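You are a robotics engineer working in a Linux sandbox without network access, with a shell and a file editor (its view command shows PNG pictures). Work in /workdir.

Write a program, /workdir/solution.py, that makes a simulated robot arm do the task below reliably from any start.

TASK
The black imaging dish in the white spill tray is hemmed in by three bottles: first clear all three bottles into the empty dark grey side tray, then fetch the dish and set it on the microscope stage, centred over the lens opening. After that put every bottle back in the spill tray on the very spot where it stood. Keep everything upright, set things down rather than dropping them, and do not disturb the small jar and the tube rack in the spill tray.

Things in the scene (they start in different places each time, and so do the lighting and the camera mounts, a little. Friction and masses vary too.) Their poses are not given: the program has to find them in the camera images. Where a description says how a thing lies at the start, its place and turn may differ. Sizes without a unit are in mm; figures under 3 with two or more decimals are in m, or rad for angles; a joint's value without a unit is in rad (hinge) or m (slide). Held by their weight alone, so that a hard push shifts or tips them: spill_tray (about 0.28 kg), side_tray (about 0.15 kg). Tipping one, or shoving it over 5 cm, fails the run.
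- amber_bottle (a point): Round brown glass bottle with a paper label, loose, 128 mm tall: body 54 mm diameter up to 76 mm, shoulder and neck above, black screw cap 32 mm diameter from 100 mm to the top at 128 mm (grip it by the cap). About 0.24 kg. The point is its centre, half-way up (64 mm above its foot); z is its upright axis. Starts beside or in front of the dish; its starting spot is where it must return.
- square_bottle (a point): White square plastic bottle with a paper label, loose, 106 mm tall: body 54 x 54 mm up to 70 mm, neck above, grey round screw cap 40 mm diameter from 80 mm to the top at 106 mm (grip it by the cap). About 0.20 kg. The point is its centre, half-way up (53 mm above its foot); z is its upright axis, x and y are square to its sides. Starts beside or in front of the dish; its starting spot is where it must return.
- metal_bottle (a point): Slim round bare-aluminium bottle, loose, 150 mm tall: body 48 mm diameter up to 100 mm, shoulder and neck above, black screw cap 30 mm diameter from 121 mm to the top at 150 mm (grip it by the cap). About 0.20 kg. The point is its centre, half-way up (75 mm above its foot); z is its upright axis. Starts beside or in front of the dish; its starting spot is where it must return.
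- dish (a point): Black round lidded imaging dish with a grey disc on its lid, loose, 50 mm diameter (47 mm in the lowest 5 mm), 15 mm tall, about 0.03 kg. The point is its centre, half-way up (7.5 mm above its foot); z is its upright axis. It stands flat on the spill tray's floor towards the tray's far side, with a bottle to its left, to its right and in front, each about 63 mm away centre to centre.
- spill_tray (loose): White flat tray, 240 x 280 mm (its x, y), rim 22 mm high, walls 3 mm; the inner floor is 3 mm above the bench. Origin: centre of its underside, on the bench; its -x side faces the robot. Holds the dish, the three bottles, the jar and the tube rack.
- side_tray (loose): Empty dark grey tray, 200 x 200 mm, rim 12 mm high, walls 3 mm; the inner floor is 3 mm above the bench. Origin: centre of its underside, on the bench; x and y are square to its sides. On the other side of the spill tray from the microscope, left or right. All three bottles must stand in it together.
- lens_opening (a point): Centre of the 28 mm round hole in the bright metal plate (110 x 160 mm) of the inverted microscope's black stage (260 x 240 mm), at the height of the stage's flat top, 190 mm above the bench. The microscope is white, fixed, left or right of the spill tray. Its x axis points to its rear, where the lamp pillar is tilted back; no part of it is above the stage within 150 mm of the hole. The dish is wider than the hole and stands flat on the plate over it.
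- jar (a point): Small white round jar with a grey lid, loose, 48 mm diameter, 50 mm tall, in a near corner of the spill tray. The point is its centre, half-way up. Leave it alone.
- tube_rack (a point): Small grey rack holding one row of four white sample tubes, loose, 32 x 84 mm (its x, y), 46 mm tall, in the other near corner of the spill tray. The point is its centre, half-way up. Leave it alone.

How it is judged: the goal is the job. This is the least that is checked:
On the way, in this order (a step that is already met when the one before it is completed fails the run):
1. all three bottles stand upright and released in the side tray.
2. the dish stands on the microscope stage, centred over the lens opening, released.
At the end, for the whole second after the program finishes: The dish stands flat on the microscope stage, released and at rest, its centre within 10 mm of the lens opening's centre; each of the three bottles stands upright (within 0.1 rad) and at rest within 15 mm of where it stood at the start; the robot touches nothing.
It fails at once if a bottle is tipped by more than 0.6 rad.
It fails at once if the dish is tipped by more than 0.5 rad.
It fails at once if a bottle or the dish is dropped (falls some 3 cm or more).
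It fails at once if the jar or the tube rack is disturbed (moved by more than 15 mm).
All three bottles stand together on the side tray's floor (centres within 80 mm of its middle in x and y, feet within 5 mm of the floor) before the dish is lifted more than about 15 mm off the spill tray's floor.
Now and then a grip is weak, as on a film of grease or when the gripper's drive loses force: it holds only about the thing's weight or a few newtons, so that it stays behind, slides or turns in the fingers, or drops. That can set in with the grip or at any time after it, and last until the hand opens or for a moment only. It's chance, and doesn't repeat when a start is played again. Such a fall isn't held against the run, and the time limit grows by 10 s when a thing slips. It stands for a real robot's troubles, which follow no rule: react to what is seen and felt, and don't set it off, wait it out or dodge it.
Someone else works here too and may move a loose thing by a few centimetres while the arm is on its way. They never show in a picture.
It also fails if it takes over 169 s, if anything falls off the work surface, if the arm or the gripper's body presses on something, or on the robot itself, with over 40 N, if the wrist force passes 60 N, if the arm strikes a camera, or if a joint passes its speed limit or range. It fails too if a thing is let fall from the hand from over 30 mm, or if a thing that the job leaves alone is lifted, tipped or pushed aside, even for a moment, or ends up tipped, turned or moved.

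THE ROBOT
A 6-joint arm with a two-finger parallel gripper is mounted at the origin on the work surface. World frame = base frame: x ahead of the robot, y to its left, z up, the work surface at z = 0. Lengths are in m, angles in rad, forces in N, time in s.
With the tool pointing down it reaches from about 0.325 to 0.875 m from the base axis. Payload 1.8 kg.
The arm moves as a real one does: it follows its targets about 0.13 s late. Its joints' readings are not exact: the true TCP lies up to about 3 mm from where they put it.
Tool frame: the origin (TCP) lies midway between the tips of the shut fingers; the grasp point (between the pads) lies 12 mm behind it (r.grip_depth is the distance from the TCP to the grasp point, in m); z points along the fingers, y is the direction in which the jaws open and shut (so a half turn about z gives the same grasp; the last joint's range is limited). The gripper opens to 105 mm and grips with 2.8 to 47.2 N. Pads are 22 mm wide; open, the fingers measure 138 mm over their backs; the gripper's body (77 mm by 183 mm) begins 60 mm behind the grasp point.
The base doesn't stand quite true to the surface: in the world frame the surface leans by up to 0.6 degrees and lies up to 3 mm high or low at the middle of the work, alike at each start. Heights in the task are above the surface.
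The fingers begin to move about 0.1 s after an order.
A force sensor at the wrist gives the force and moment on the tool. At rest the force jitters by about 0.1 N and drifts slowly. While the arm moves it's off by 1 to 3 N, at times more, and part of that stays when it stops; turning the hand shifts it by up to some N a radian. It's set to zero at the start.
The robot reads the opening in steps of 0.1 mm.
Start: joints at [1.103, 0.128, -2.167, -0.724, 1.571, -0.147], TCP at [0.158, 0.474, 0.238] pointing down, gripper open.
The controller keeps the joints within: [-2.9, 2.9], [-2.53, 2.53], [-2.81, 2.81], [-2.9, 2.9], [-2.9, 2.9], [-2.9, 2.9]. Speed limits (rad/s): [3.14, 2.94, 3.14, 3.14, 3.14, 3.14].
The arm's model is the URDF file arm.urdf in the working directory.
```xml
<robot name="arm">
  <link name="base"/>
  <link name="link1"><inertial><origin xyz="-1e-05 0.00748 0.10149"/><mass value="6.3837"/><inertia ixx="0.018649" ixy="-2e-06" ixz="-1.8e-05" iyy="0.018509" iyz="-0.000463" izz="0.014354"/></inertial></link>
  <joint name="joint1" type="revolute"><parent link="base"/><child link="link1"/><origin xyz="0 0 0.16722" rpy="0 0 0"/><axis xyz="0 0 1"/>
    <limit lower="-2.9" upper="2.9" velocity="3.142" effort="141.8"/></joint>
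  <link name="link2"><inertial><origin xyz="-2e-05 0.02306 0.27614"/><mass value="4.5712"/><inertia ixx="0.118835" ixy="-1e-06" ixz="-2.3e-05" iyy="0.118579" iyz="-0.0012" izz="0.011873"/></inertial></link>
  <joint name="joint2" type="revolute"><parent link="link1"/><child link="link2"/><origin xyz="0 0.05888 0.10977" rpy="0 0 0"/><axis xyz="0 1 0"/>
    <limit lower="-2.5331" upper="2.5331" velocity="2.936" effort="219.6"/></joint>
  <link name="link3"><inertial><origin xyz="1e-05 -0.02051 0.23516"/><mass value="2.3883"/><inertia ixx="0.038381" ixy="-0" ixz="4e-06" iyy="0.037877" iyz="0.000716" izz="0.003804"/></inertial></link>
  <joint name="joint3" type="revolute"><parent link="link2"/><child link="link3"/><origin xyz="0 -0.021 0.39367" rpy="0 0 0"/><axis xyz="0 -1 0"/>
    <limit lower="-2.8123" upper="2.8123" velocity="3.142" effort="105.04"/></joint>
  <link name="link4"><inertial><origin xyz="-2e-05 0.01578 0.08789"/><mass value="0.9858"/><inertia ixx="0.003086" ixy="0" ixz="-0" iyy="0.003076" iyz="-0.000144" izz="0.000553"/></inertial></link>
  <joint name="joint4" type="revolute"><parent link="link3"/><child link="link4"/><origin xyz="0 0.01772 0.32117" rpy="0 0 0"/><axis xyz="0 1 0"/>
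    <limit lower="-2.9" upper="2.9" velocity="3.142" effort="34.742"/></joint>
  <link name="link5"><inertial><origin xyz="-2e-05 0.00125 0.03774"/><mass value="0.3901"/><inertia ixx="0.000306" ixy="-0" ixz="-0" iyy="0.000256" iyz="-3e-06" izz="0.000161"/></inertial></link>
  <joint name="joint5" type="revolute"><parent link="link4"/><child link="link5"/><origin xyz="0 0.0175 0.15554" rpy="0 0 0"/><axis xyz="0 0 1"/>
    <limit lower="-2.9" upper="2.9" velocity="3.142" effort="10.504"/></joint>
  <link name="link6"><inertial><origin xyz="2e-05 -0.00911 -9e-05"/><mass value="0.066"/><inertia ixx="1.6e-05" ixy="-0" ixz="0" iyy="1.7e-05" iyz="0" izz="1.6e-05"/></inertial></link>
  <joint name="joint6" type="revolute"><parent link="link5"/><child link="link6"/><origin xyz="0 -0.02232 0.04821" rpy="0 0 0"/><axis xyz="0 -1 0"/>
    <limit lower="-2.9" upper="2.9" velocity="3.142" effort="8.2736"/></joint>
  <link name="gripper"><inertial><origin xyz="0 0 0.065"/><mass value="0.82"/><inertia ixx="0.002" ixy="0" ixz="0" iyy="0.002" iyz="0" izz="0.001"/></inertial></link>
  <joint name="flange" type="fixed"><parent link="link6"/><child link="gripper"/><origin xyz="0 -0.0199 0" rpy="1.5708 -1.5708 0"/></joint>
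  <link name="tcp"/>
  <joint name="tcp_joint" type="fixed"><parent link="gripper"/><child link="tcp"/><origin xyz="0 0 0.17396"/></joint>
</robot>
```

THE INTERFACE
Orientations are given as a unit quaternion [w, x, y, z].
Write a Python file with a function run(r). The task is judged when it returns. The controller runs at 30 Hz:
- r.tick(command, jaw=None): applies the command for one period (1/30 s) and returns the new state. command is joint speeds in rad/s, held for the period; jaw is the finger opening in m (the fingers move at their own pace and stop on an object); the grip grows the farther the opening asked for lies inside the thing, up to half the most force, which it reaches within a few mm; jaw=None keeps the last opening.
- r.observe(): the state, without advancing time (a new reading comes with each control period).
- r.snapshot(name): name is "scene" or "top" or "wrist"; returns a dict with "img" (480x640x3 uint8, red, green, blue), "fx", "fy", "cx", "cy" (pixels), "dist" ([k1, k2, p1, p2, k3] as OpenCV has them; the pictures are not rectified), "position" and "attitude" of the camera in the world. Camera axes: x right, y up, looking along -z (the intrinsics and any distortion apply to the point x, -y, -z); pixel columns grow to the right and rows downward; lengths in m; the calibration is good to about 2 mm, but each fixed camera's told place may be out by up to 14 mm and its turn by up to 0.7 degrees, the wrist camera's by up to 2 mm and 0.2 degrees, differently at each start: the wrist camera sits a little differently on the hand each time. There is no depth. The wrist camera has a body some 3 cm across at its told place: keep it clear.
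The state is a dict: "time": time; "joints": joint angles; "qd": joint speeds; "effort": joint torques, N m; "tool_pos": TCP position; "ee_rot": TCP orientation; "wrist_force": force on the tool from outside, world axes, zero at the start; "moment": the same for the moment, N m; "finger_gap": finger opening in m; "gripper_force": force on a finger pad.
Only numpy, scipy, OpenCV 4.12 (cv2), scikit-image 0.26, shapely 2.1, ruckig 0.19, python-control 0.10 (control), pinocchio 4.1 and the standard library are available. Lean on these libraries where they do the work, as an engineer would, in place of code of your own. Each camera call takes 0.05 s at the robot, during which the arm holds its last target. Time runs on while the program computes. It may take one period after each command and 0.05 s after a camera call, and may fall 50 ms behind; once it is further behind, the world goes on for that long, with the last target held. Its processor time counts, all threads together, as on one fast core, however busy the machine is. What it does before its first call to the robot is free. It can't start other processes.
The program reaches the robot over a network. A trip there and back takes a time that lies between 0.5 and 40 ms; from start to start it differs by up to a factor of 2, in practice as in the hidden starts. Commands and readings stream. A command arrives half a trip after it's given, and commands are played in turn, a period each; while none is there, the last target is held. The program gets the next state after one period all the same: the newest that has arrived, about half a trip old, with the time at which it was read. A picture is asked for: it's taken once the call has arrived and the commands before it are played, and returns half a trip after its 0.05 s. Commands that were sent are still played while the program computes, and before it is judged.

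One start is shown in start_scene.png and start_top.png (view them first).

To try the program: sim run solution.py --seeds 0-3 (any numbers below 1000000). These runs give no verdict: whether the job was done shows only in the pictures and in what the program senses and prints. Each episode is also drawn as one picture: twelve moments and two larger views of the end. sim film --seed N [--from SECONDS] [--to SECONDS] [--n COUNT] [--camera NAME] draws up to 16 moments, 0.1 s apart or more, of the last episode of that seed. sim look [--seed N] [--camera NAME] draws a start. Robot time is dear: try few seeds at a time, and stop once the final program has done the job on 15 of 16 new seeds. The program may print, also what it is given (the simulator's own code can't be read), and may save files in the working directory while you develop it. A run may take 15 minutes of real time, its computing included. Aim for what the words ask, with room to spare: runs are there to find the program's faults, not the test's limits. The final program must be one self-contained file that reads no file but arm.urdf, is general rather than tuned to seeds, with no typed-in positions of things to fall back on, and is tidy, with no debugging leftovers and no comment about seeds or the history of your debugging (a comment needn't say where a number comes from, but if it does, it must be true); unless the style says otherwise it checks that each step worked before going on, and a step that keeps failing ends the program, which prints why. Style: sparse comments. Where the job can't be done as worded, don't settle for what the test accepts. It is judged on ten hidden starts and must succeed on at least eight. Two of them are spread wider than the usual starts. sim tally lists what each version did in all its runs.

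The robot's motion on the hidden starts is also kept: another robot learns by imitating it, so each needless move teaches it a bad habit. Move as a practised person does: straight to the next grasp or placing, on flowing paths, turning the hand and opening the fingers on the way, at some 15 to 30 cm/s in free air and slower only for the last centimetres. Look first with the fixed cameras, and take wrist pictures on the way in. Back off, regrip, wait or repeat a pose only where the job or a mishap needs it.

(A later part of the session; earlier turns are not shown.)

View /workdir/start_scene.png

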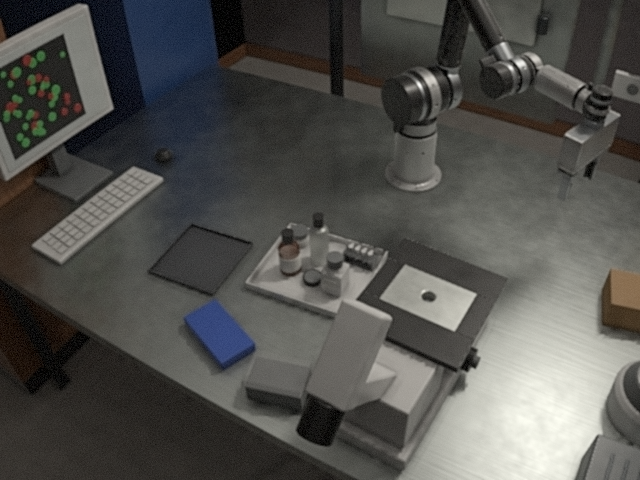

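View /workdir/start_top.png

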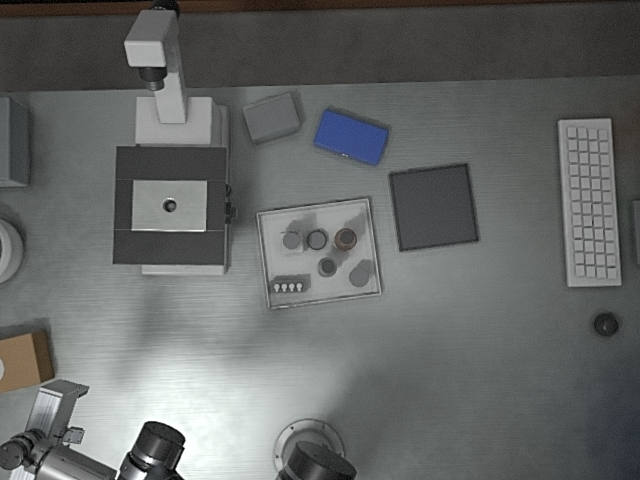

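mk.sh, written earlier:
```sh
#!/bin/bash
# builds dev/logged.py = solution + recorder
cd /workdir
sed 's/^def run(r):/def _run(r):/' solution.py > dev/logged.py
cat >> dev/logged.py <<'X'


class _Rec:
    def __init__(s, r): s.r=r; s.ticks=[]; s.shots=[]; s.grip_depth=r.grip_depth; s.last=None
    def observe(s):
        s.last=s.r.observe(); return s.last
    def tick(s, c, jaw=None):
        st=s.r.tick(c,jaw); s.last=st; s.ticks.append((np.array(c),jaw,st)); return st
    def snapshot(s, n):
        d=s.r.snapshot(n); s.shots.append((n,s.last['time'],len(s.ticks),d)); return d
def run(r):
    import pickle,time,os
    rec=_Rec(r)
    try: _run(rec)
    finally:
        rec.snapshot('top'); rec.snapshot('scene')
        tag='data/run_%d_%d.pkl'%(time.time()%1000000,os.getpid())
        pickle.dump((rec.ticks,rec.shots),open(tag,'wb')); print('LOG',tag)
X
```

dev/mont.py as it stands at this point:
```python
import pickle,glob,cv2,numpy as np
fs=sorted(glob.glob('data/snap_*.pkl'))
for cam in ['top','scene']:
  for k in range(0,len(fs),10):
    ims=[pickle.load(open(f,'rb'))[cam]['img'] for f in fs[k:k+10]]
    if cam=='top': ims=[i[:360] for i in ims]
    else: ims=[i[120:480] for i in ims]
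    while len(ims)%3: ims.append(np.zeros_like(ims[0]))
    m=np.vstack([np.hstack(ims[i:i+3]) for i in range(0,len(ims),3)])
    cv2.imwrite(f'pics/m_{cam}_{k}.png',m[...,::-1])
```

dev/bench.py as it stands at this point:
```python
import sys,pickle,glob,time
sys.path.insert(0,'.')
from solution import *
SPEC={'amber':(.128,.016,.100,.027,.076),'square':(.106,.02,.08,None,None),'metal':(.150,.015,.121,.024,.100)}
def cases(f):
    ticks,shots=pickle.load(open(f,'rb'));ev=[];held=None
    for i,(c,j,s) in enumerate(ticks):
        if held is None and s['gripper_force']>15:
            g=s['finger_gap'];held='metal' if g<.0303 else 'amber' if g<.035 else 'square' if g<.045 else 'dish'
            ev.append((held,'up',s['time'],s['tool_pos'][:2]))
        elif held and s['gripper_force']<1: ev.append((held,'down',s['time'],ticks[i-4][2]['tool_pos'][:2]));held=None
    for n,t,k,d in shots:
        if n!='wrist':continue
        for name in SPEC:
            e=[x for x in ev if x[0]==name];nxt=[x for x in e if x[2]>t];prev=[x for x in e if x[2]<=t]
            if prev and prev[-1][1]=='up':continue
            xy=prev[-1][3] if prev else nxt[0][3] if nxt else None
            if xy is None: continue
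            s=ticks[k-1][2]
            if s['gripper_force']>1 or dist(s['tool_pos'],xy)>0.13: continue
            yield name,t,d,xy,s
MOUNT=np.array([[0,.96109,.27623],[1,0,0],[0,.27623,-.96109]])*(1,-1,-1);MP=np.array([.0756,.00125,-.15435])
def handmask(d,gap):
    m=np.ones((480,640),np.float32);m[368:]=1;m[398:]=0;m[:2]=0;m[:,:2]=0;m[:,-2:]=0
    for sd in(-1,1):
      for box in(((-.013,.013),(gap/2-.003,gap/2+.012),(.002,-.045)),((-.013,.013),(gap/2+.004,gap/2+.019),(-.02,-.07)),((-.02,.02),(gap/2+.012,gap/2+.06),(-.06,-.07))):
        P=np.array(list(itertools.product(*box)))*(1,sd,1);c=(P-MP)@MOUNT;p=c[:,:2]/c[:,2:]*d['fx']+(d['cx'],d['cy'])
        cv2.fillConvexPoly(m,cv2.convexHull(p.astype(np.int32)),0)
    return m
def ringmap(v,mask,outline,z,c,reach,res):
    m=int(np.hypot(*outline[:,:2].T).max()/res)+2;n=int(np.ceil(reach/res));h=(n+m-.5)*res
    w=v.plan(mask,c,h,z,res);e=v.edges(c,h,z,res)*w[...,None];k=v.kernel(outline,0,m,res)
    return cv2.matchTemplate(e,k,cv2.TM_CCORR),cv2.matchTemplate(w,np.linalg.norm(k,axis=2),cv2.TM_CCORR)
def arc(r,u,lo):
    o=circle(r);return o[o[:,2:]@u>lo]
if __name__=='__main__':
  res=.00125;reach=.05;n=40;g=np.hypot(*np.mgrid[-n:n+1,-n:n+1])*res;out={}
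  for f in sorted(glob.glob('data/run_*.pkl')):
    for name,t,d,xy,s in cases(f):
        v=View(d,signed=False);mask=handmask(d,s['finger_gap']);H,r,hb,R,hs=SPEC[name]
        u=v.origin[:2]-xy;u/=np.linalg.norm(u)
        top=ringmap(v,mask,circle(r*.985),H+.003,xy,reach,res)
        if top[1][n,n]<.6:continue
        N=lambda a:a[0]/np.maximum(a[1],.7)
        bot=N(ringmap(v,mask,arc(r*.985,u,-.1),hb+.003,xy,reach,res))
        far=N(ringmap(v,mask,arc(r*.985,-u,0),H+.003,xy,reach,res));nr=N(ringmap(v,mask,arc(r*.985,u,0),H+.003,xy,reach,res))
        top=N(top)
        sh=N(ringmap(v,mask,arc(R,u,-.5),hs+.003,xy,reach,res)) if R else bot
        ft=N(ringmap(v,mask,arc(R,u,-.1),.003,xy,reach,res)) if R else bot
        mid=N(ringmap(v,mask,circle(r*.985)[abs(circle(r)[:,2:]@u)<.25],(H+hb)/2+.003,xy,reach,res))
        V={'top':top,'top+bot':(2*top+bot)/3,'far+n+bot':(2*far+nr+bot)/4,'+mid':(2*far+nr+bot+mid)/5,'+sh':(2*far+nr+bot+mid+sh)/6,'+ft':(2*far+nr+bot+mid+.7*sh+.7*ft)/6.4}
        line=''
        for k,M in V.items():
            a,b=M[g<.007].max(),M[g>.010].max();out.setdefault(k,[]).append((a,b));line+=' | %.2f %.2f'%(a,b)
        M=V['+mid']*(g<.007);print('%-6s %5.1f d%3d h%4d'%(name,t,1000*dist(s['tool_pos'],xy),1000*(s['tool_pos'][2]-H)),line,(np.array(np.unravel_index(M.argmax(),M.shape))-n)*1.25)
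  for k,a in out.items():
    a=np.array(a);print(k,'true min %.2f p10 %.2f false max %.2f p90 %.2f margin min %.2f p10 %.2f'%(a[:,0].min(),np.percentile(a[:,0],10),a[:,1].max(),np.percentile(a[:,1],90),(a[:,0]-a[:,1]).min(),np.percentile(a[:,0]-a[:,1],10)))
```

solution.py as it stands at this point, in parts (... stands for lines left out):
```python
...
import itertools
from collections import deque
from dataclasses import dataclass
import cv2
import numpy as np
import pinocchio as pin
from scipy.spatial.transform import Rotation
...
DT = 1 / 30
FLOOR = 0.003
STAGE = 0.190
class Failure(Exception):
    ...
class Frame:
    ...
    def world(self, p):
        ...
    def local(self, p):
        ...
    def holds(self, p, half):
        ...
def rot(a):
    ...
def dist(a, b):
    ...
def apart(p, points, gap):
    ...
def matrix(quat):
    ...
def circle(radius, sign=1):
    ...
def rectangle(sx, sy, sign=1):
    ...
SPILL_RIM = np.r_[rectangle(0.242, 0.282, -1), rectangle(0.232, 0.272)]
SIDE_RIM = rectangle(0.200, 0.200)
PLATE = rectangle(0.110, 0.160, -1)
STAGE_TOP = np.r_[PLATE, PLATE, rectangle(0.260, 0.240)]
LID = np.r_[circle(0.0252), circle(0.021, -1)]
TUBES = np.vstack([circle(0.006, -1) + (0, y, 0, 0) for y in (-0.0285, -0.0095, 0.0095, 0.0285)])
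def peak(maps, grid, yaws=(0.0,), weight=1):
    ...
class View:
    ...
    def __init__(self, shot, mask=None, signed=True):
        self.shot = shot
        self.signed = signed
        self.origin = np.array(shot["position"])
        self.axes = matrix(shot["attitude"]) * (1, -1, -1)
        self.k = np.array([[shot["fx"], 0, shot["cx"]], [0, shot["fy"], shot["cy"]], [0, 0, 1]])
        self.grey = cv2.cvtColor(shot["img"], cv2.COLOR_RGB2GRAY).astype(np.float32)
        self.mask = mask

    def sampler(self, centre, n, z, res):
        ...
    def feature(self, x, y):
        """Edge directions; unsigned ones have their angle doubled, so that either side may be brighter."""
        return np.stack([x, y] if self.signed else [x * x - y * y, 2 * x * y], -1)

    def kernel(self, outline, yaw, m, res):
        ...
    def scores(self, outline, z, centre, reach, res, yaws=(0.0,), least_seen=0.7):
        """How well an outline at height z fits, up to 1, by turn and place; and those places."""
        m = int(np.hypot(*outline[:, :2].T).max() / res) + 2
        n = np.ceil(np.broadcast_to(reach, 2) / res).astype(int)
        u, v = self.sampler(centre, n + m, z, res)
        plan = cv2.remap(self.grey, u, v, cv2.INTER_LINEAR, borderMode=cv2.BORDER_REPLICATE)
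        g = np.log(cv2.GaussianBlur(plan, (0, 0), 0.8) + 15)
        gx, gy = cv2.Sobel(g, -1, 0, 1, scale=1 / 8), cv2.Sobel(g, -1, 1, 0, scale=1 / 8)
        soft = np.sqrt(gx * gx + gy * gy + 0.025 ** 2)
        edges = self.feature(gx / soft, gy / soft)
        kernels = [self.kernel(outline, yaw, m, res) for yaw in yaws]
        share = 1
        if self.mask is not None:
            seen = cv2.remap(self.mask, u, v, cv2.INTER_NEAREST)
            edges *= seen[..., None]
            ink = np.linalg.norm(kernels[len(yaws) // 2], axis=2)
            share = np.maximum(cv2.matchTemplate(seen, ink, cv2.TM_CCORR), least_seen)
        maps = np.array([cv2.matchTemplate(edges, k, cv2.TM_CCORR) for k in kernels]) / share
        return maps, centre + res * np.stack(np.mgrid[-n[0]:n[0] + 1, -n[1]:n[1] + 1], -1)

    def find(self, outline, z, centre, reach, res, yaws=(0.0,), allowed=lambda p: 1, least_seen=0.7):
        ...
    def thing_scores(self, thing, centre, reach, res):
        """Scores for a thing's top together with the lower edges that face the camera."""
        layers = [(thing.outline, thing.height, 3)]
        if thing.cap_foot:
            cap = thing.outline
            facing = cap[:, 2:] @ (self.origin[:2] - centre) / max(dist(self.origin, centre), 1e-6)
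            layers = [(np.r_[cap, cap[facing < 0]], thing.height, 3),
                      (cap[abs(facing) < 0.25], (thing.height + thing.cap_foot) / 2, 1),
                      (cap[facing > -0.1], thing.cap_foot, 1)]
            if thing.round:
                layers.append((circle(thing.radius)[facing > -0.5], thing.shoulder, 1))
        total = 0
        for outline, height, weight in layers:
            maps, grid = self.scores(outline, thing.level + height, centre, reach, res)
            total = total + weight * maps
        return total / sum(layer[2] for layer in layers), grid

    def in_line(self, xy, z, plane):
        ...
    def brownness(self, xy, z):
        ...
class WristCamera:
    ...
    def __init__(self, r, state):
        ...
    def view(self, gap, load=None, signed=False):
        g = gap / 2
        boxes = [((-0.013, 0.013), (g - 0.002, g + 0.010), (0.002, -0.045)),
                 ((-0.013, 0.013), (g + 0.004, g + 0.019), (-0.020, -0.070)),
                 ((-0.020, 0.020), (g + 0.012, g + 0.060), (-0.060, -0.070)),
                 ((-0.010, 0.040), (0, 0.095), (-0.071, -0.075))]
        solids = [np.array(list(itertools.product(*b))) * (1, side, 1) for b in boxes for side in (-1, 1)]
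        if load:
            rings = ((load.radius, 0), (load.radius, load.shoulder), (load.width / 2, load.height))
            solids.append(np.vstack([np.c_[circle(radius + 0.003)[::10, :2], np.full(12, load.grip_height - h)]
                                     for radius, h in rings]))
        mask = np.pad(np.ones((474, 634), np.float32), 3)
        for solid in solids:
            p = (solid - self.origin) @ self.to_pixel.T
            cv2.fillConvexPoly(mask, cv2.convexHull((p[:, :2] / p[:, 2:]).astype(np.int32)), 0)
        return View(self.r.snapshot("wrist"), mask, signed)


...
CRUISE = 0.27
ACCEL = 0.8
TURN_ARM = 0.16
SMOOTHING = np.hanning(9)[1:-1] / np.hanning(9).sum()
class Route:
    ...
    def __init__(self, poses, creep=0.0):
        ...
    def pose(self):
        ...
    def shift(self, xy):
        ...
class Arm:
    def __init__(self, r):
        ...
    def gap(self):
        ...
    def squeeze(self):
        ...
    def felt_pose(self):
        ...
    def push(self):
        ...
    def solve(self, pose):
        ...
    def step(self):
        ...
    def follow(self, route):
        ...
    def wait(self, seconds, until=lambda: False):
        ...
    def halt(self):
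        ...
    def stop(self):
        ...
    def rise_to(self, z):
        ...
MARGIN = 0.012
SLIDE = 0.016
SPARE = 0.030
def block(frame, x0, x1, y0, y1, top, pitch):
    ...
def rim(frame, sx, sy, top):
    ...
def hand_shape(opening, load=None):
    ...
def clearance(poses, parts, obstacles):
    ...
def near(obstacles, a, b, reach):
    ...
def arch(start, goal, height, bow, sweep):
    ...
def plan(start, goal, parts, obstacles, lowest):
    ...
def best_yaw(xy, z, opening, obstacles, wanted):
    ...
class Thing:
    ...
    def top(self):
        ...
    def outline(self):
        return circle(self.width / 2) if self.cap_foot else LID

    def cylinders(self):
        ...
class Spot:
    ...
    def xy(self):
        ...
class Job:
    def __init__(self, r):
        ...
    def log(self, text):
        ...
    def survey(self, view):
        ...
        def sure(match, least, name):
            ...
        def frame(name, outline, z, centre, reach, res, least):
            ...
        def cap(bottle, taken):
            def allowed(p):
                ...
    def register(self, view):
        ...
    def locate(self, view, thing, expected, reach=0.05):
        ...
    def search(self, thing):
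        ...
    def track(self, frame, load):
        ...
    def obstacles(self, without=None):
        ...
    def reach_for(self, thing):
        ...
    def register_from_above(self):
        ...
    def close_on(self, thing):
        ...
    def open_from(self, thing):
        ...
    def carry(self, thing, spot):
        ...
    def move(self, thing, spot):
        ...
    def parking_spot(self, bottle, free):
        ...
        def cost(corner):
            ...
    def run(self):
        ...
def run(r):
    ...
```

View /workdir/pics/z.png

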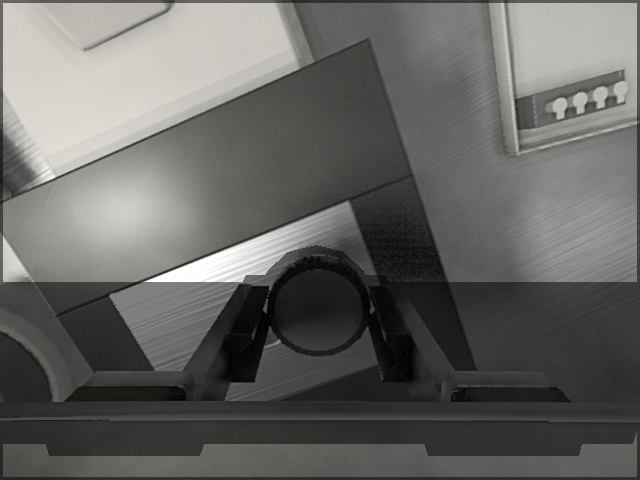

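```bash
cd /workdir; python - <<'E'
s=open('solution.py').read()
s=s.replace("((-0.020, 0.020), (g + 0.012, g + 0.060), (-0.060, -0.070))","((-0.010, 0.007), (g + 0.012, g + 0.060), (-0.060, -0.070))")
s=s.replace("((-0.010, 0.040), (0, 0.095), (-0.071, -0.075))","((-0.060, 0.005), (0, 0.110), (-0.071, -0.075))")
open('solution.py','w').write(s)
E
python dev/t_track.py 2>&1 | cut -c1-90; dev/mk.sh; time sim run dev/logged.py --seeds 1-3
```

View /workdir/pics/z.png

```text
[ WARN:0@2.866] global loadsave.cpp:1063 imwrite_ Unsupported depth image for selected enc
6.0 amber bottle d=0.107   track [ 0.0008 -0.0013] -0.020 0.87
6.5 amber bottle d=0.002   track [ 0.0027 -0.0027] 0.003 0.98
13.3 metal bottle d=0.120   track [ 0.0037 -0.0015] -0.007 0.65
13.7 metal bottle d=0.050   track [ 0.0032 -0.0031] 0.001 0.97
20.9 square bottle d=0.191   track [-0.0071 -0.0047] -0.017 0.83
21.4 square bottle d=0.101   track [-0.0062 -0.0028] 0.035 0.78
T 0.04923455700000012
6.7 square bottle d=0.120   track [ 0.0236 -0.0046] -0.004 0.96
7.2 square bottle d=0.033   track [ 0.0218 -0.006 ] -0.007 0.98
14.7 metal bottle d=0.118   track [ 0.0219 -0.0043] -0.009 0.80
15.2 metal bottle d=0.046   track [ 0.0213 -0.0055] 0.010 0.93
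23.3 amber bottle d=0.208   track [0.0251 0.0002] 0.046 0.88
23.8 amber bottle d=0.109   track [ 0.0197 -0.0056] -0.017 0.69
31.8 dish d=0.175   track [-0.0016 -0.0048] 0.030 0.48
32.3 dish d=0.066   track [-0.0022 -0.0054] 0.010 0.89
T 0.03470942600000004
[-0.0004 -0.0002 -0.0002  0.0001] [0.0004 0.001  0.0003 0.0005]
seed 1: ran (58.88 s, 0.37 s of it while the program computed)
  peaks (forces smoothed over 0.04 s; joint_speed as a share of its limit): {'wrist_N': 13.9, 'joint_speed': 0.27}
  printed:
       register [(array([ 0.005 , -0.0156]), 0.63), (array([ 0.006 , -0.0121]), 0.58), (array([ 0.0055, -0.0158]), 0.66), (array([ 0.006 , -0.0138]), 0.51)]
       locate amber bottle [-0.0008 -0.0023] 0.59 rival 0.37 h 0.050 d 0.018
       grip 0.0314 23.6 [0.0008 0.0002 0.0009 0.0001]
       track [-0.0068 -0.0013] 0.011 0.76
       down dz 0.0023 [0.0009 0.0006]
       locate amber bottle [-0.0001  0.001 ] 0.57 rival 0.47 h -0.024 d 0.001
      8.2 s  amber bottle placed, 2.3 mm off
       locate metal bottle [ 0.0005 -0.0005] 0.51 rival 0.34 h 0.043 d 0.042
       grip 0.0295 23.6 [ 0.0008  0.      0.0008 -0.0001]
       track [ 0.0067 -0.0004] -0.029 0.96
       down dz 0.0026 [-0.0001  0.0018]
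       locate metal bottle [-0.0003  0.0012] 0.61 rival 0.38 h -0.024 d 0.002
     16.0 s  metal bottle placed, 3.0 mm off
       locate square bottle [0.0005 0.001 ] 0.59 rival 0.35 h 0.049 d 0.027
       grip 0.0394 23.6 [ 0.0009 -0.0002  0.0009 -0.0001]
       track [0.0002 0.0079] -0.022 0.54
       down dz 0.0025 [0.0017 0.0009]
       locate square bottle [0.0008 0.0001] 0.50 rival 0.56 h -0.024 d 0.001
     23.8 s  square bottle placed, 2.6 mm off
       locate dish [ 0.0012 -0.0007] 0.89 rival 0.48 h 0.049 d 0.007
       grip 0.0494 23.6 [0.0008 0.     0.0007 0.    ]
       track [ 0.0031 -0.0006] 0.013 0.93
       down dz -0.0026 [ 0.0008 -0.0004]
       locate dish [ 0.001  -0.0003] 0.93 rival 0.42 h -0.011 d 0.000
     31.7 s  dish placed, 1.8 mm off
       locate square bottle [-0.0003  0.0002] 0.74 rival 0.45 h 0.057 d 0.019
       grip 0.0394 23.6 [0.0007 0.0005 0.001  0.    ]
       down dz 0.0001 [ 0.0008 -0.0001]
       locate square bottle [ 0.0025 -0.0013] 0.67 rival 0.47 h -0.023 d 0.002
     40.5 s  square bottle placed, 3.5 mm off
       locate metal bottle [-0.0002  0.001 ] 0.66 rival 0.41 h 0.043 d 0.042
       grip 0.0294 23.5 [0.0005 0.0006 0.001  0.    ]
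       down dz -0.0000 [ 0.0011 -0.    ]
       locate metal bottle [ 0.0002 -0.0024] 0.66 rival 0.39 h -0.025 d 0.002
     48.8 s  metal bottle placed, 3.1 mm off
       locate amber bottle [0.0011 0.0015] 0.38 rival 0.33 h 0.044 d 0.041
       grip 0.0314 23.5 [0.0006 0.0007 0.0012 0.0001]
       down dz -0.0000 [ 0.0008 -0.    ]
       locate amber bottle [ 0.0011 -0.0018] 0.66 rival 0.41 h -0.024 d 0.001
     56.1 s  amber bottle placed, 3.0 mm off
     57.3 s  done
    LOG data/run_218870_16220.pkl
seed 2: ran (65.43 s, 0.37 s of it while the program computed)
  peaks (forces smoothed over 0.04 s; joint_speed as a share of its limit): {'wrist_N': 14.12, 'joint_speed': 0.22}; upsets: ['side_tray was moved 19 mm at 6.9 s']
  printed:
       register [(array([-0.0149, -0.0037]), 0.64), (array([-0.011 , -0.0004]), 0.73), (array([-0.0139, -0.0035]), 0.76), (array([-0.0141, -0.002 ]), 0.87)]
       locate square bottle [0.004  0.0016] 0.65 rival 0.41 h 0.057 d 0.018
       grip 0.0393 23.6 [ 0.002  -0.0015  0.0018 -0.0015]
       track [ 0.0225 -0.004 ] 0.009 0.97
      7.5 s  the place for the square bottle has moved
       track [0.0005 0.0001] -0.026 0.97
       down dz -0.0029 [ 0.0006 -0.0008]
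       locate square bottle [-0.0012 -0.0015] 0.73 rival 0.41 h -0.022 d 0.004
     10.2 s  square bottle placed, 2.3 mm off
       locate metal bottle [0.0009 0.0014] 0.49 rival 0.36 h 0.047 d 0.043
       grip 0.0294 23.6 [ 0.0008 -0.0001  0.0009  0.0001]
       track [-0.0015  0.0002] 0.020 0.97
       down dz -0.0030 [ 0.0004 -0.0007]
       locate metal bottle [-0.002  -0.0022] 0.73 rival 0.39 h -0.024 d 0.003
     19.1 s  metal bottle placed, 3.4 mm off
       locate amber bottle [-0.0012 -0.0002] 0.64 rival 0.40 h 0.041 d 0.035
       grip 0.0314 23.5 [0.0009 0.0001 0.001  0.0002]
       track [ 0.0017 -0.0009] 0.011 0.77
       down dz -0.0029 [ 0.0006 -0.0007]
       locate amber bottle [-0.0004 -0.002 ] 0.60 rival 0.46 h -0.024 d 0.002
     27.9 s  amber bottle placed, 2.7 mm off
       locate dish [0.0002 0.0012] 0.96 rival 0.54 h 0.053 d 0.010
       grip 0.0493 23.6 [ 0.0009 -0.0001  0.0008  0.    ]
       track [-0.0018 -0.0048] 0.012 0.89
       down dz 0.0029 [0.0008 0.0005]
       locate dish [ 0.0002 -0.0009] 0.92 rival 0.54 h -0.011 d 0.001
     36.1 s  dish placed, 1.1 mm off
       locate amber bottle [ 0.0002 -0.001 ] 0.59 rival 0.36 h 0.057 d 0.023
       grip 0.0315 23.4 [ 0.0006 -0.0006  0.001   0.    ]
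       down dz 0.0001 [ 0.0011 -0.0001]
       locate amber bottle [-0.0007  0.0001] 0.76 rival 0.45 h -0.024 d 0.001
     45.8 s  amber bottle placed, 1.3 mm off
       locate metal bottle [ 0.0008 -0.0002] 0.58 rival 0.47 h 0.045 d 0.042
       grip 0.0295 23.4 [ 0.0005 -0.0006  0.001   0.0003]
       down dz 0.0003 [0.0008 0.0003]
       locate metal bottle [0.0012 0.0001] 0.64 rival 0.45 h -0.024 d 0.001
     54.5 s  metal bottle placed, 2.2 mm off
       locate square bottle [ 0.0001 -0.0004] 0.76 rival 0.51 h 0.053 d 0.032
       grip 0.0393 23.5 [ 0.0008 -0.0012  0.0016 -0.0001]
       down dz 0.0002 [ 0.001  -0.0003]
       locate square bottle [-0.0003 -0.001 ] 0.68 rival 0.42 h -0.023 d 0.001
     62.6 s  square bottle placed, 1.3 mm off
     63.9 s  done
    LOG data/run_218895_16224.pkl
seed 3: ran (64.88 s, 0.4 s of it while the program computed)
  peaks (forces smoothed over 0.04 s; joint_speed as a share of its limit): {'wrist_N': 12.76, 'joint_speed': 0.32}; upsets: ['side_tray was moved 25 mm at 1.5 s']
  printed:
       register [(array([-0.0031,  0.0133]), 0.58), (array([0.0026, 0.0165]), 0.63), (array([-0.0014,  0.0174]), 0.12), (array([-0.0017,  0.0167]), 0.7)]
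       locate amber bottle [-0.0004 -0.0052] 0.59 rival 0.37 h 0.053 d 0.024
       grip 0.0314 23.5 [ 0.0007 -0.0002  0.001  -0.0001]
       track [-0.011   0.0168] 0.008 0.99
      7.3 s  the place for the amber bottle has moved
       track [0.0017 0.0011] -0.036 0.99
       down dz 0.0033 [0.0005 0.0011]
       locate amber bottle [0.0013 0.0007] 0.46 rival 0.29 h -0.024 d 0.001
      9.7 s  amber bottle placed, 2.3 mm off
       locate square bottle [ 0.0031 -0.0027] 0.61 rival 0.41 h 0.043 d 0.039
       grip 0.0394 23.6 [ 0.0024 -0.0006  0.0021  0.0003]
       track [-0.0006 -0.0009] 0.031 0.99
       down dz 0.0040 [0.0008 0.0006]
       locate square bottle [0.0002 0.0002] 0.59 rival 0.34 h -0.022 d 0.002
     18.2 s  square bottle placed, 1.5 mm off
       locate metal bottle [ 0.001  -0.0031] 0.44 rival 0.38 h 0.045 d 0.045
       grip 0.0295 23.5 [ 0.0008 -0.0003  0.0012 -0.    ]
       track [0.0004 0.005 ] -0.016 0.79
       down dz 0.0038 [0.0008 0.0003]
       locate metal bottle [-0.0001  0.0011] 0.55 rival 0.33 h -0.024 d 0.001
     27.0 s  metal bottle placed, 2.0 mm off
       locate dish [ 0.0016 -0.003 ] 0.97 rival 0.36 h 0.050 d 0.011
       grip 0.0493 23.6 [ 0.0009 -0.0002  0.001  -0.0001]
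       track [ 0.0011 -0.0008] 0.012 0.89
       down dz -0.0018 [ 0.0007 -0.0006]
       locate dish [ 0.0009 -0.002 ] 0.94 rival 0.42 h -0.011 d 0.002
     35.3 s  dish placed, 3.0 mm off
       locate metal bottle [-0.0005  0.0012] 0.53 rival 0.42 h 0.051 d 0.028
       grip 0.0294 23.6 [0.0007 0.0002 0.0009 0.0001]
       down dz 0.0002 [ 0.0007 -0.0006]
       locate metal bottle [ 0.0009 -0.0036] 0.49 rival 0.30 h -0.023 d 0.003
     44.5 s  metal bottle placed, 3.8 mm off
       locate square bottle [0.0002 0.0007] 0.65 rival 0.36 h 0.048 d 0.031
       grip 0.0393 23.6 [0.0008 0.0005 0.0009 0.    ]
       down dz 0.0007 [ 0.0008 -0.0004]
       locate square bottle [0.0008 0.0003] 0.47 rival 0.29 h -0.023 d 0.001
     54.0 s  square bottle placed, 2.1 mm off
       locate amber bottle [-0.0001  0.0007] 0.57 rival 0.35 h 0.044 d 0.043
       grip 0.0315 23.5 [0.0006 0.0005 0.0009 0.0001]
       down dz 0.0003 [0.0008 0.0001]
       locate amber bottle [ 0.0015 -0.0012] 0.68 rival 0.28 h -0.024 d 0.001
     62.1 s  amber bottle placed, 2.7 mm off
     63.3 s  done
    LOG data/run_218880_16222.pkl
seed 1 drawn, picture: /workdir/pics/film_27_1.png
seed 2 drawn, picture: /workdir/pics/film_27_2.png
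seed 3 drawn, picture: /workdir/pics/film_27_3.png
3 run

real	2m0.308s
user	0m0.059s
sys	0m0.011s
```

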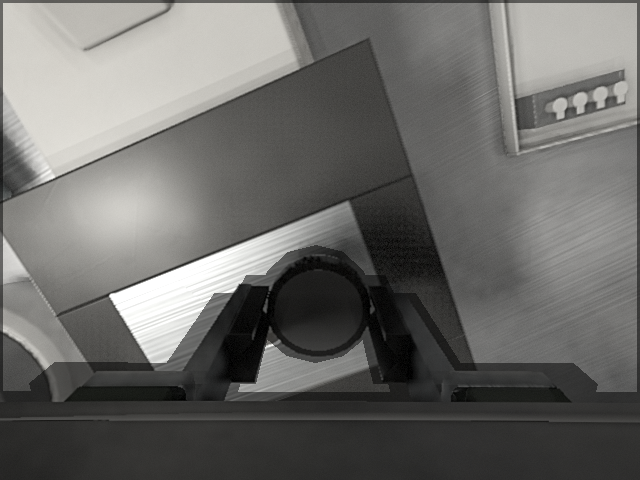

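View /workdir/pics/film_27_3.png

```bash
cd /workdir; python dev/plot.py data/run_218880_16222.pkl 0 37
```

View /workdir/pics/p.png

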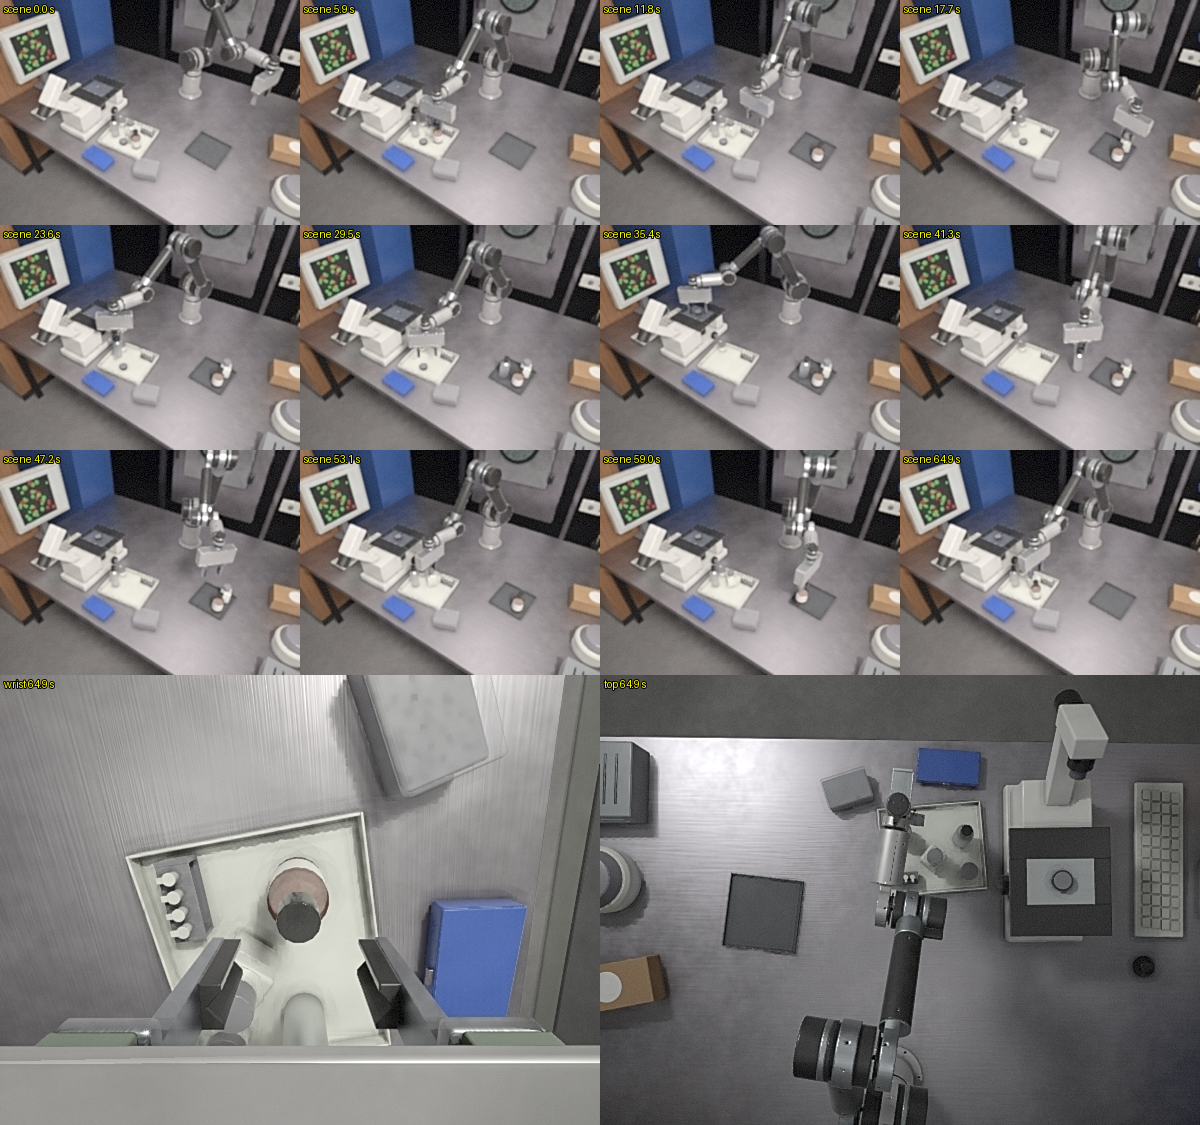

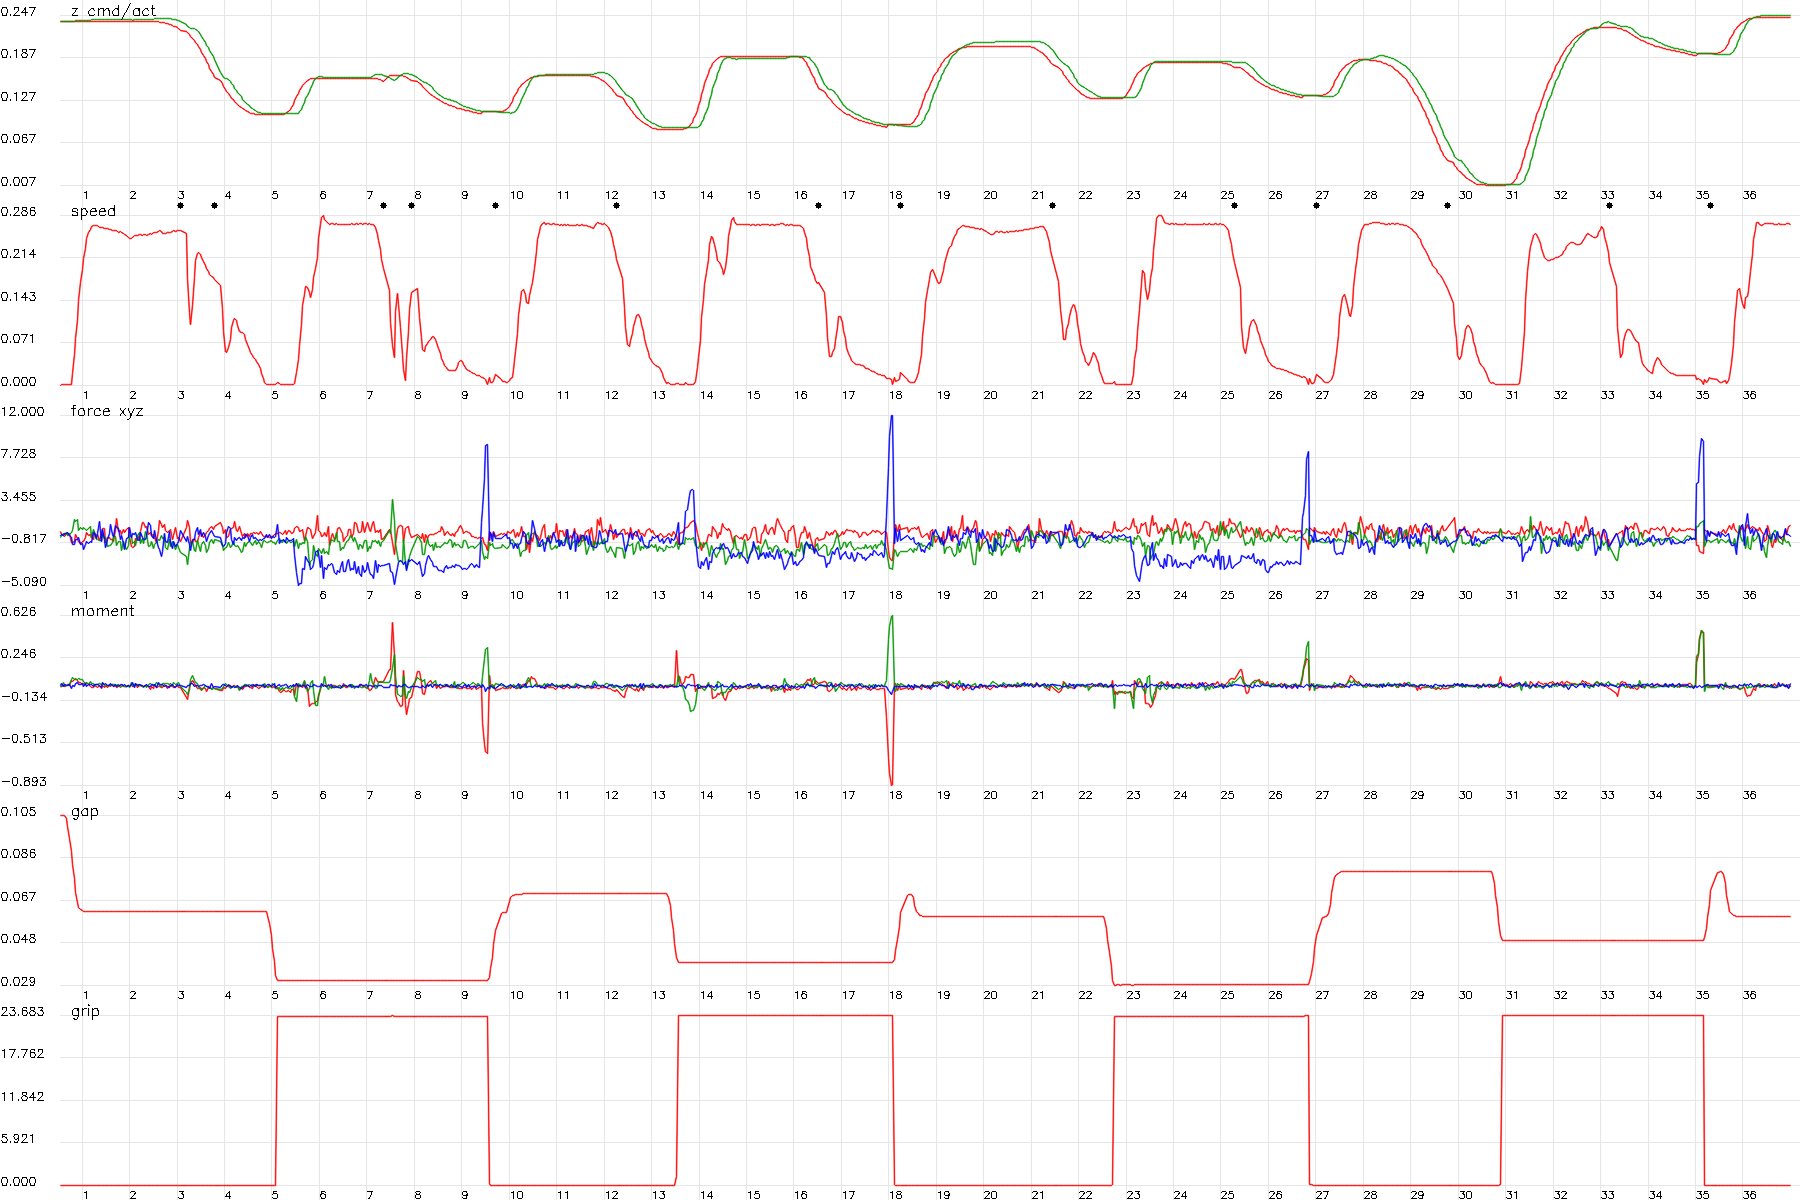

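```bash
cd /workdir; rm data/run_218240_9403.pkl data/run_218132_9402.pkl data/run_218042_7671.pkl; cat > dev/yaws.py <<'E'
import sys,pickle,numpy as np
sys.path.insert(0,'.')
from solution import matrix
for f in sys.argv[1:]:
    ticks,shots=pickle.load(open(f,'rb'));h=False;o=[];top=0;prev=1.25;tot=0
    for c,j,s in ticks:
        top=max(top,s['tool_pos'][2])
        if (s['gripper_force']>1)!=h:
            h=not h;x=matrix(s['ee_rot'])[:,0];y=np.arctan2(x[1],x[0]);tot+=abs(y-prev);prev=y
            o.append(('%d:'%(1000*s['finger_gap']) if h else '>')+'%.1f'%y+('' if h else '(%d) '%(1000*(top-z0))));top=0;z0=s['tool_pos'][2]
    print(''.join(o),'total %.1f'%tot)
E
python dev/yaws.py data/run_*.pkl
cat > dev/bench2.py <<'E'
import sys,pickle,glob,time,types
sys.path.insert(0,'.');sys.path.insert(0,'dev')
import numpy as np
src=open('solution.py').read()
snap=pickle.load(open(sorted(glob.glob('data/snap_*.pkl'))[0],'rb'))
def load(edits):
    s=src
    for a,b in edits: assert a in s,a; s=s.replace(a,b)
    m=types.ModuleType('m');sys.modules['m']=m;exec(s,m.__dict__);return m
class R:
    def __init__(s,top): s.shot={'wrist':snap['wrist'],'top':top}
    def observe(s): return snap['state']
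    def snapshot(s,n): return s.shot[n]
def build():
    S=load([]);C=[]
    for f in sorted(glob.glob('data/run_*.pkl')):
        ticks,shots=pickle.load(open(f,'rb'));top=[d for n,t,k,d in shots if n=='top'][0]
        ev=[];held=None
        for i,(c,j,s) in enumerate(ticks):
            if held is None and s['gripper_force']>15:
                g=s['finger_gap'];held='metal' if g<.0303 else 'amber' if g<.035 else 'square' if g<.045 else 'dish';ev.append((held,'up',s['time'],s['tool_pos']))
            elif held and s['gripper_force']<1: ev.append((held,'down',s['time'],ticks[i-2][2]['tool_pos']));held=None
        if len(ev)!=14: continue
        j=S.Job(R(top));first={n:[e for e in ev if e[0]==n][0][3][:2] for n in('amber','square','metal','dish')}
        jar=j.jar.xy+first['dish']-j.dish.xy
        for n,t,k,d in shots:
            if n!='wrist' or k==0: continue
            s=ticks[k-1][2]
            if s['gripper_force']>1: continue
            pos={nm:([e[3][:2] for e in ev if e[0]==nm and e[2]<=t] or [first[nm]])[-1] for nm in first}
            nm=min(pos,key=lambda a:S.dist(pos[a],s['tool_pos']))
            nxt=[e for e in ev if e[2]>t]
            if nxt and S.dist(pos[nm],s['tool_pos'])>.005: nm=nxt[0][0]
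            if nm=='dish' or S.dist(pos[nm],s['tool_pos'])>.06: continue
            C.append((f,t,nm,pos,jar,d,s,top))
    return C
def test(C,edits,verbose=False):
    S=load(edits);j=S.Job(R(C[0][7]));out=[]
    for f,t,nm,pos,jar,d,s,top in C:
        for k in pos: getattr(j,k).xy=pos[k];getattr(j,k).level=.19 if k=='dish' and abs(pos[k][1])>.22 else .003
        j.r.shot['wrist']=d;v=j.camera.view(s['finger_gap']);th=getattr(j,nm);near=s['tool_pos'][2]<th.top
        maps,grid=v.thing_scores(th,th.xy,.025 if near else .05,.00125)
        L=[v.in_line(jar,.053,th.top)]+[v.in_line(x.xy,x.level+h,th.top) for x in j.things if x is not th for h in(x.shoulder,x.height)]
        a=(maps*~S.apart(grid,[th.xy],.005)).max();m=S.peak(maps,grid,weight=S.apart(grid,[th.xy],.011)*S.apart(grid,L,.014))
        out.append((a,m.score,near))
        if verbose and m.score/a>.8: print(f,'%.1f'%t,nm,near,'%.2f %.2f'%(a,m.score),((m.xy-th.xy)*1000).round())
    o=np.array(out);r=''
    for near in(0,1):
        a=o[o[:,2]==near];q=a[:,1]/a[:,0];r+=' | n%d true min %.2f med %.2f rival max %.2f ratio max %.2f p90 %.2f med %.2f'%(len(a),a[:,0].min(),np.median(a[:,0]),a[:,1].max(),q.max(),np.percentile(q,90),np.median(q))
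    return r
if __name__=='__main__':
    C=build()
    print('base',test(C,[],True))
    for name,e in {'soft.015':[("0.025 ** 2","0.015 ** 2")],'soft.01':[("0.025 ** 2","0.01 ** 2")],
      'r.98':[("circle(self.width / 2) if","circle(self.width * .49) if")],
      'sharp4':[("np.stack([x, y] if self.signed else [x * x - y * y, 2 * x * y], -1)","np.stack([x, y] if self.signed else [x * x - y * y, 2 * x * y], -1)"),("(0, 0), 0.8)","(0, 0), 0.5)")],
      'blur1.2':[("(0, 0), 0.8)","(0, 0), 1.2)")],
      'w2':[("thing.height, 3),\n","thing.height, 2),\n")],'w5':[("thing.height, 3),\n","thing.height, 5),\n")],
      'full':[("np.r_[cap, cap[facing < 0]]","cap")],
      'red':[("cv2.cvtColor(shot[\"img\"], cv2.COLOR_RGB2GRAY).astype(np.float32)","(shot['img']@np.float32([.34,.33,.33]))")],
      }.items(): print('%-9s'%name,test(C,e))
E
python dev/bench2.py
```

```text
31:-0.3>-0.3(65) 29:-0.3>-0.2(80) 39:-0.2>-0.4(81) 49:-0.4>-0.4(227) 39:-0.7>-0.5(78) 29:-0.5>-0.5(79) 31:-0.5>-0.5(53)  total 2.1
31:0.1>0.1(56) 41:-0.2>-0.2(100) 29:0.7>0.7(51) 49:0.7>0.7(229) 29:0.7>0.8(53) 39:0.8>1.5(131) 31:1.5>1.5(56)  total 3.1
41:-0.5>-0.5(55) 29:-0.5>-0.5(80) 33:-0.5>-0.5(54) 49:-0.5>-0.5(227) 31:-0.5>-0.5(58) 29:-0.5>-0.5(54) 39:-0.5>-0.5(54)  total 1.8
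data/run_218870_16220.pkl 23.8 square True 0.49 0.48 [11. -2.]
data/run_218870_16220.pkl 50.9 amber False 0.40 0.33 [  5. -12.]
data/run_218880_16222.pkl 21.4 metal False 0.46 0.38 [16. 36.]
data/run_218895_16224.pkl 27.9 amber True 0.57 0.48 [11. -3.]
base  | n18 true min 0.40 med 0.59 rival max 0.51 ratio max 0.83 p90 0.78 med 0.64 | n18 true min 0.48 med 0.62 rival max 0.48 ratio max 0.98 p90 0.75 med 0.60
soft.015   | n18 true min 0.43 med 0.63 rival max 0.58 ratio max 0.96 p90 0.81 med 0.65 | n18 true min 0.52 med 0.64 rival max 0.54 ratio max 1.03 p90 0.79 med 0.63
soft.01    | n18 true min 0.45 med 0.65 rival max 0.61 ratio max 1.03 p90 0.88 med 0.67 | n18 true min 0.53 med 0.65 rival max 0.58 ratio max 1.06 p90 0.83 med 0.65
r.98       | n18 true min 0.43 med 0.60 rival max 0.49 ratio max 0.79 p90 0.75 med 0.62 | n18 true min 0.46 med 0.64 rival max 0.49 ratio max 1.05 p90 0.73 med 0.58
sharp4     | n18 true min 0.44 med 0.61 rival max 0.48 ratio max 0.88 p90 0.73 med 0.61 | n18 true min 0.49 med 0.63 rival max 0.49 ratio max 0.89 p90 0.74 med 0.58
blur1.2    | n18 true min 0.34 med 0.57 rival max 0.52 ratio max 0.90 p90 0.81 med 0.64 | n18 true min 0.42 med 0.59 rival max 0.51 ratio max 1.12 p90 0.80 med 0.67
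w2         | n18 true min 0.41 med 0.57 rival max 0.51 ratio max 0.86 p90 0.82 med 0.68 | n18 true min 0.47 med 0.59 rival max 0.49 ratio max 0.98 p90 0.78 med 0.63
w5         | n18 true min 0.41 med 0.62 rival max 0.51 ratio max 0.82 p90 0.75 med 0.60 | n18 true min 0.46 med 0.64 rival max 0.49 ratio max 0.98 p90 0.73 med 0.58
full       | n18 true min 0.42 med 0.57 rival max 0.52 ratio max 0.89 p90 0.82 med 0.68 | n18 true min 0.47 med 0.61 rival max 0.48 ratio max 0.97 p90 0.79 med 0.64
red        | n18 true min 0.40 med 0.58 rival max 0.52 ratio max 0.83 p90 0.78 med 0.64 | n18 true min 0.46 med 0.62 rival max 0.49 ratio max 0.99 p90 0.75 med 0.60
```

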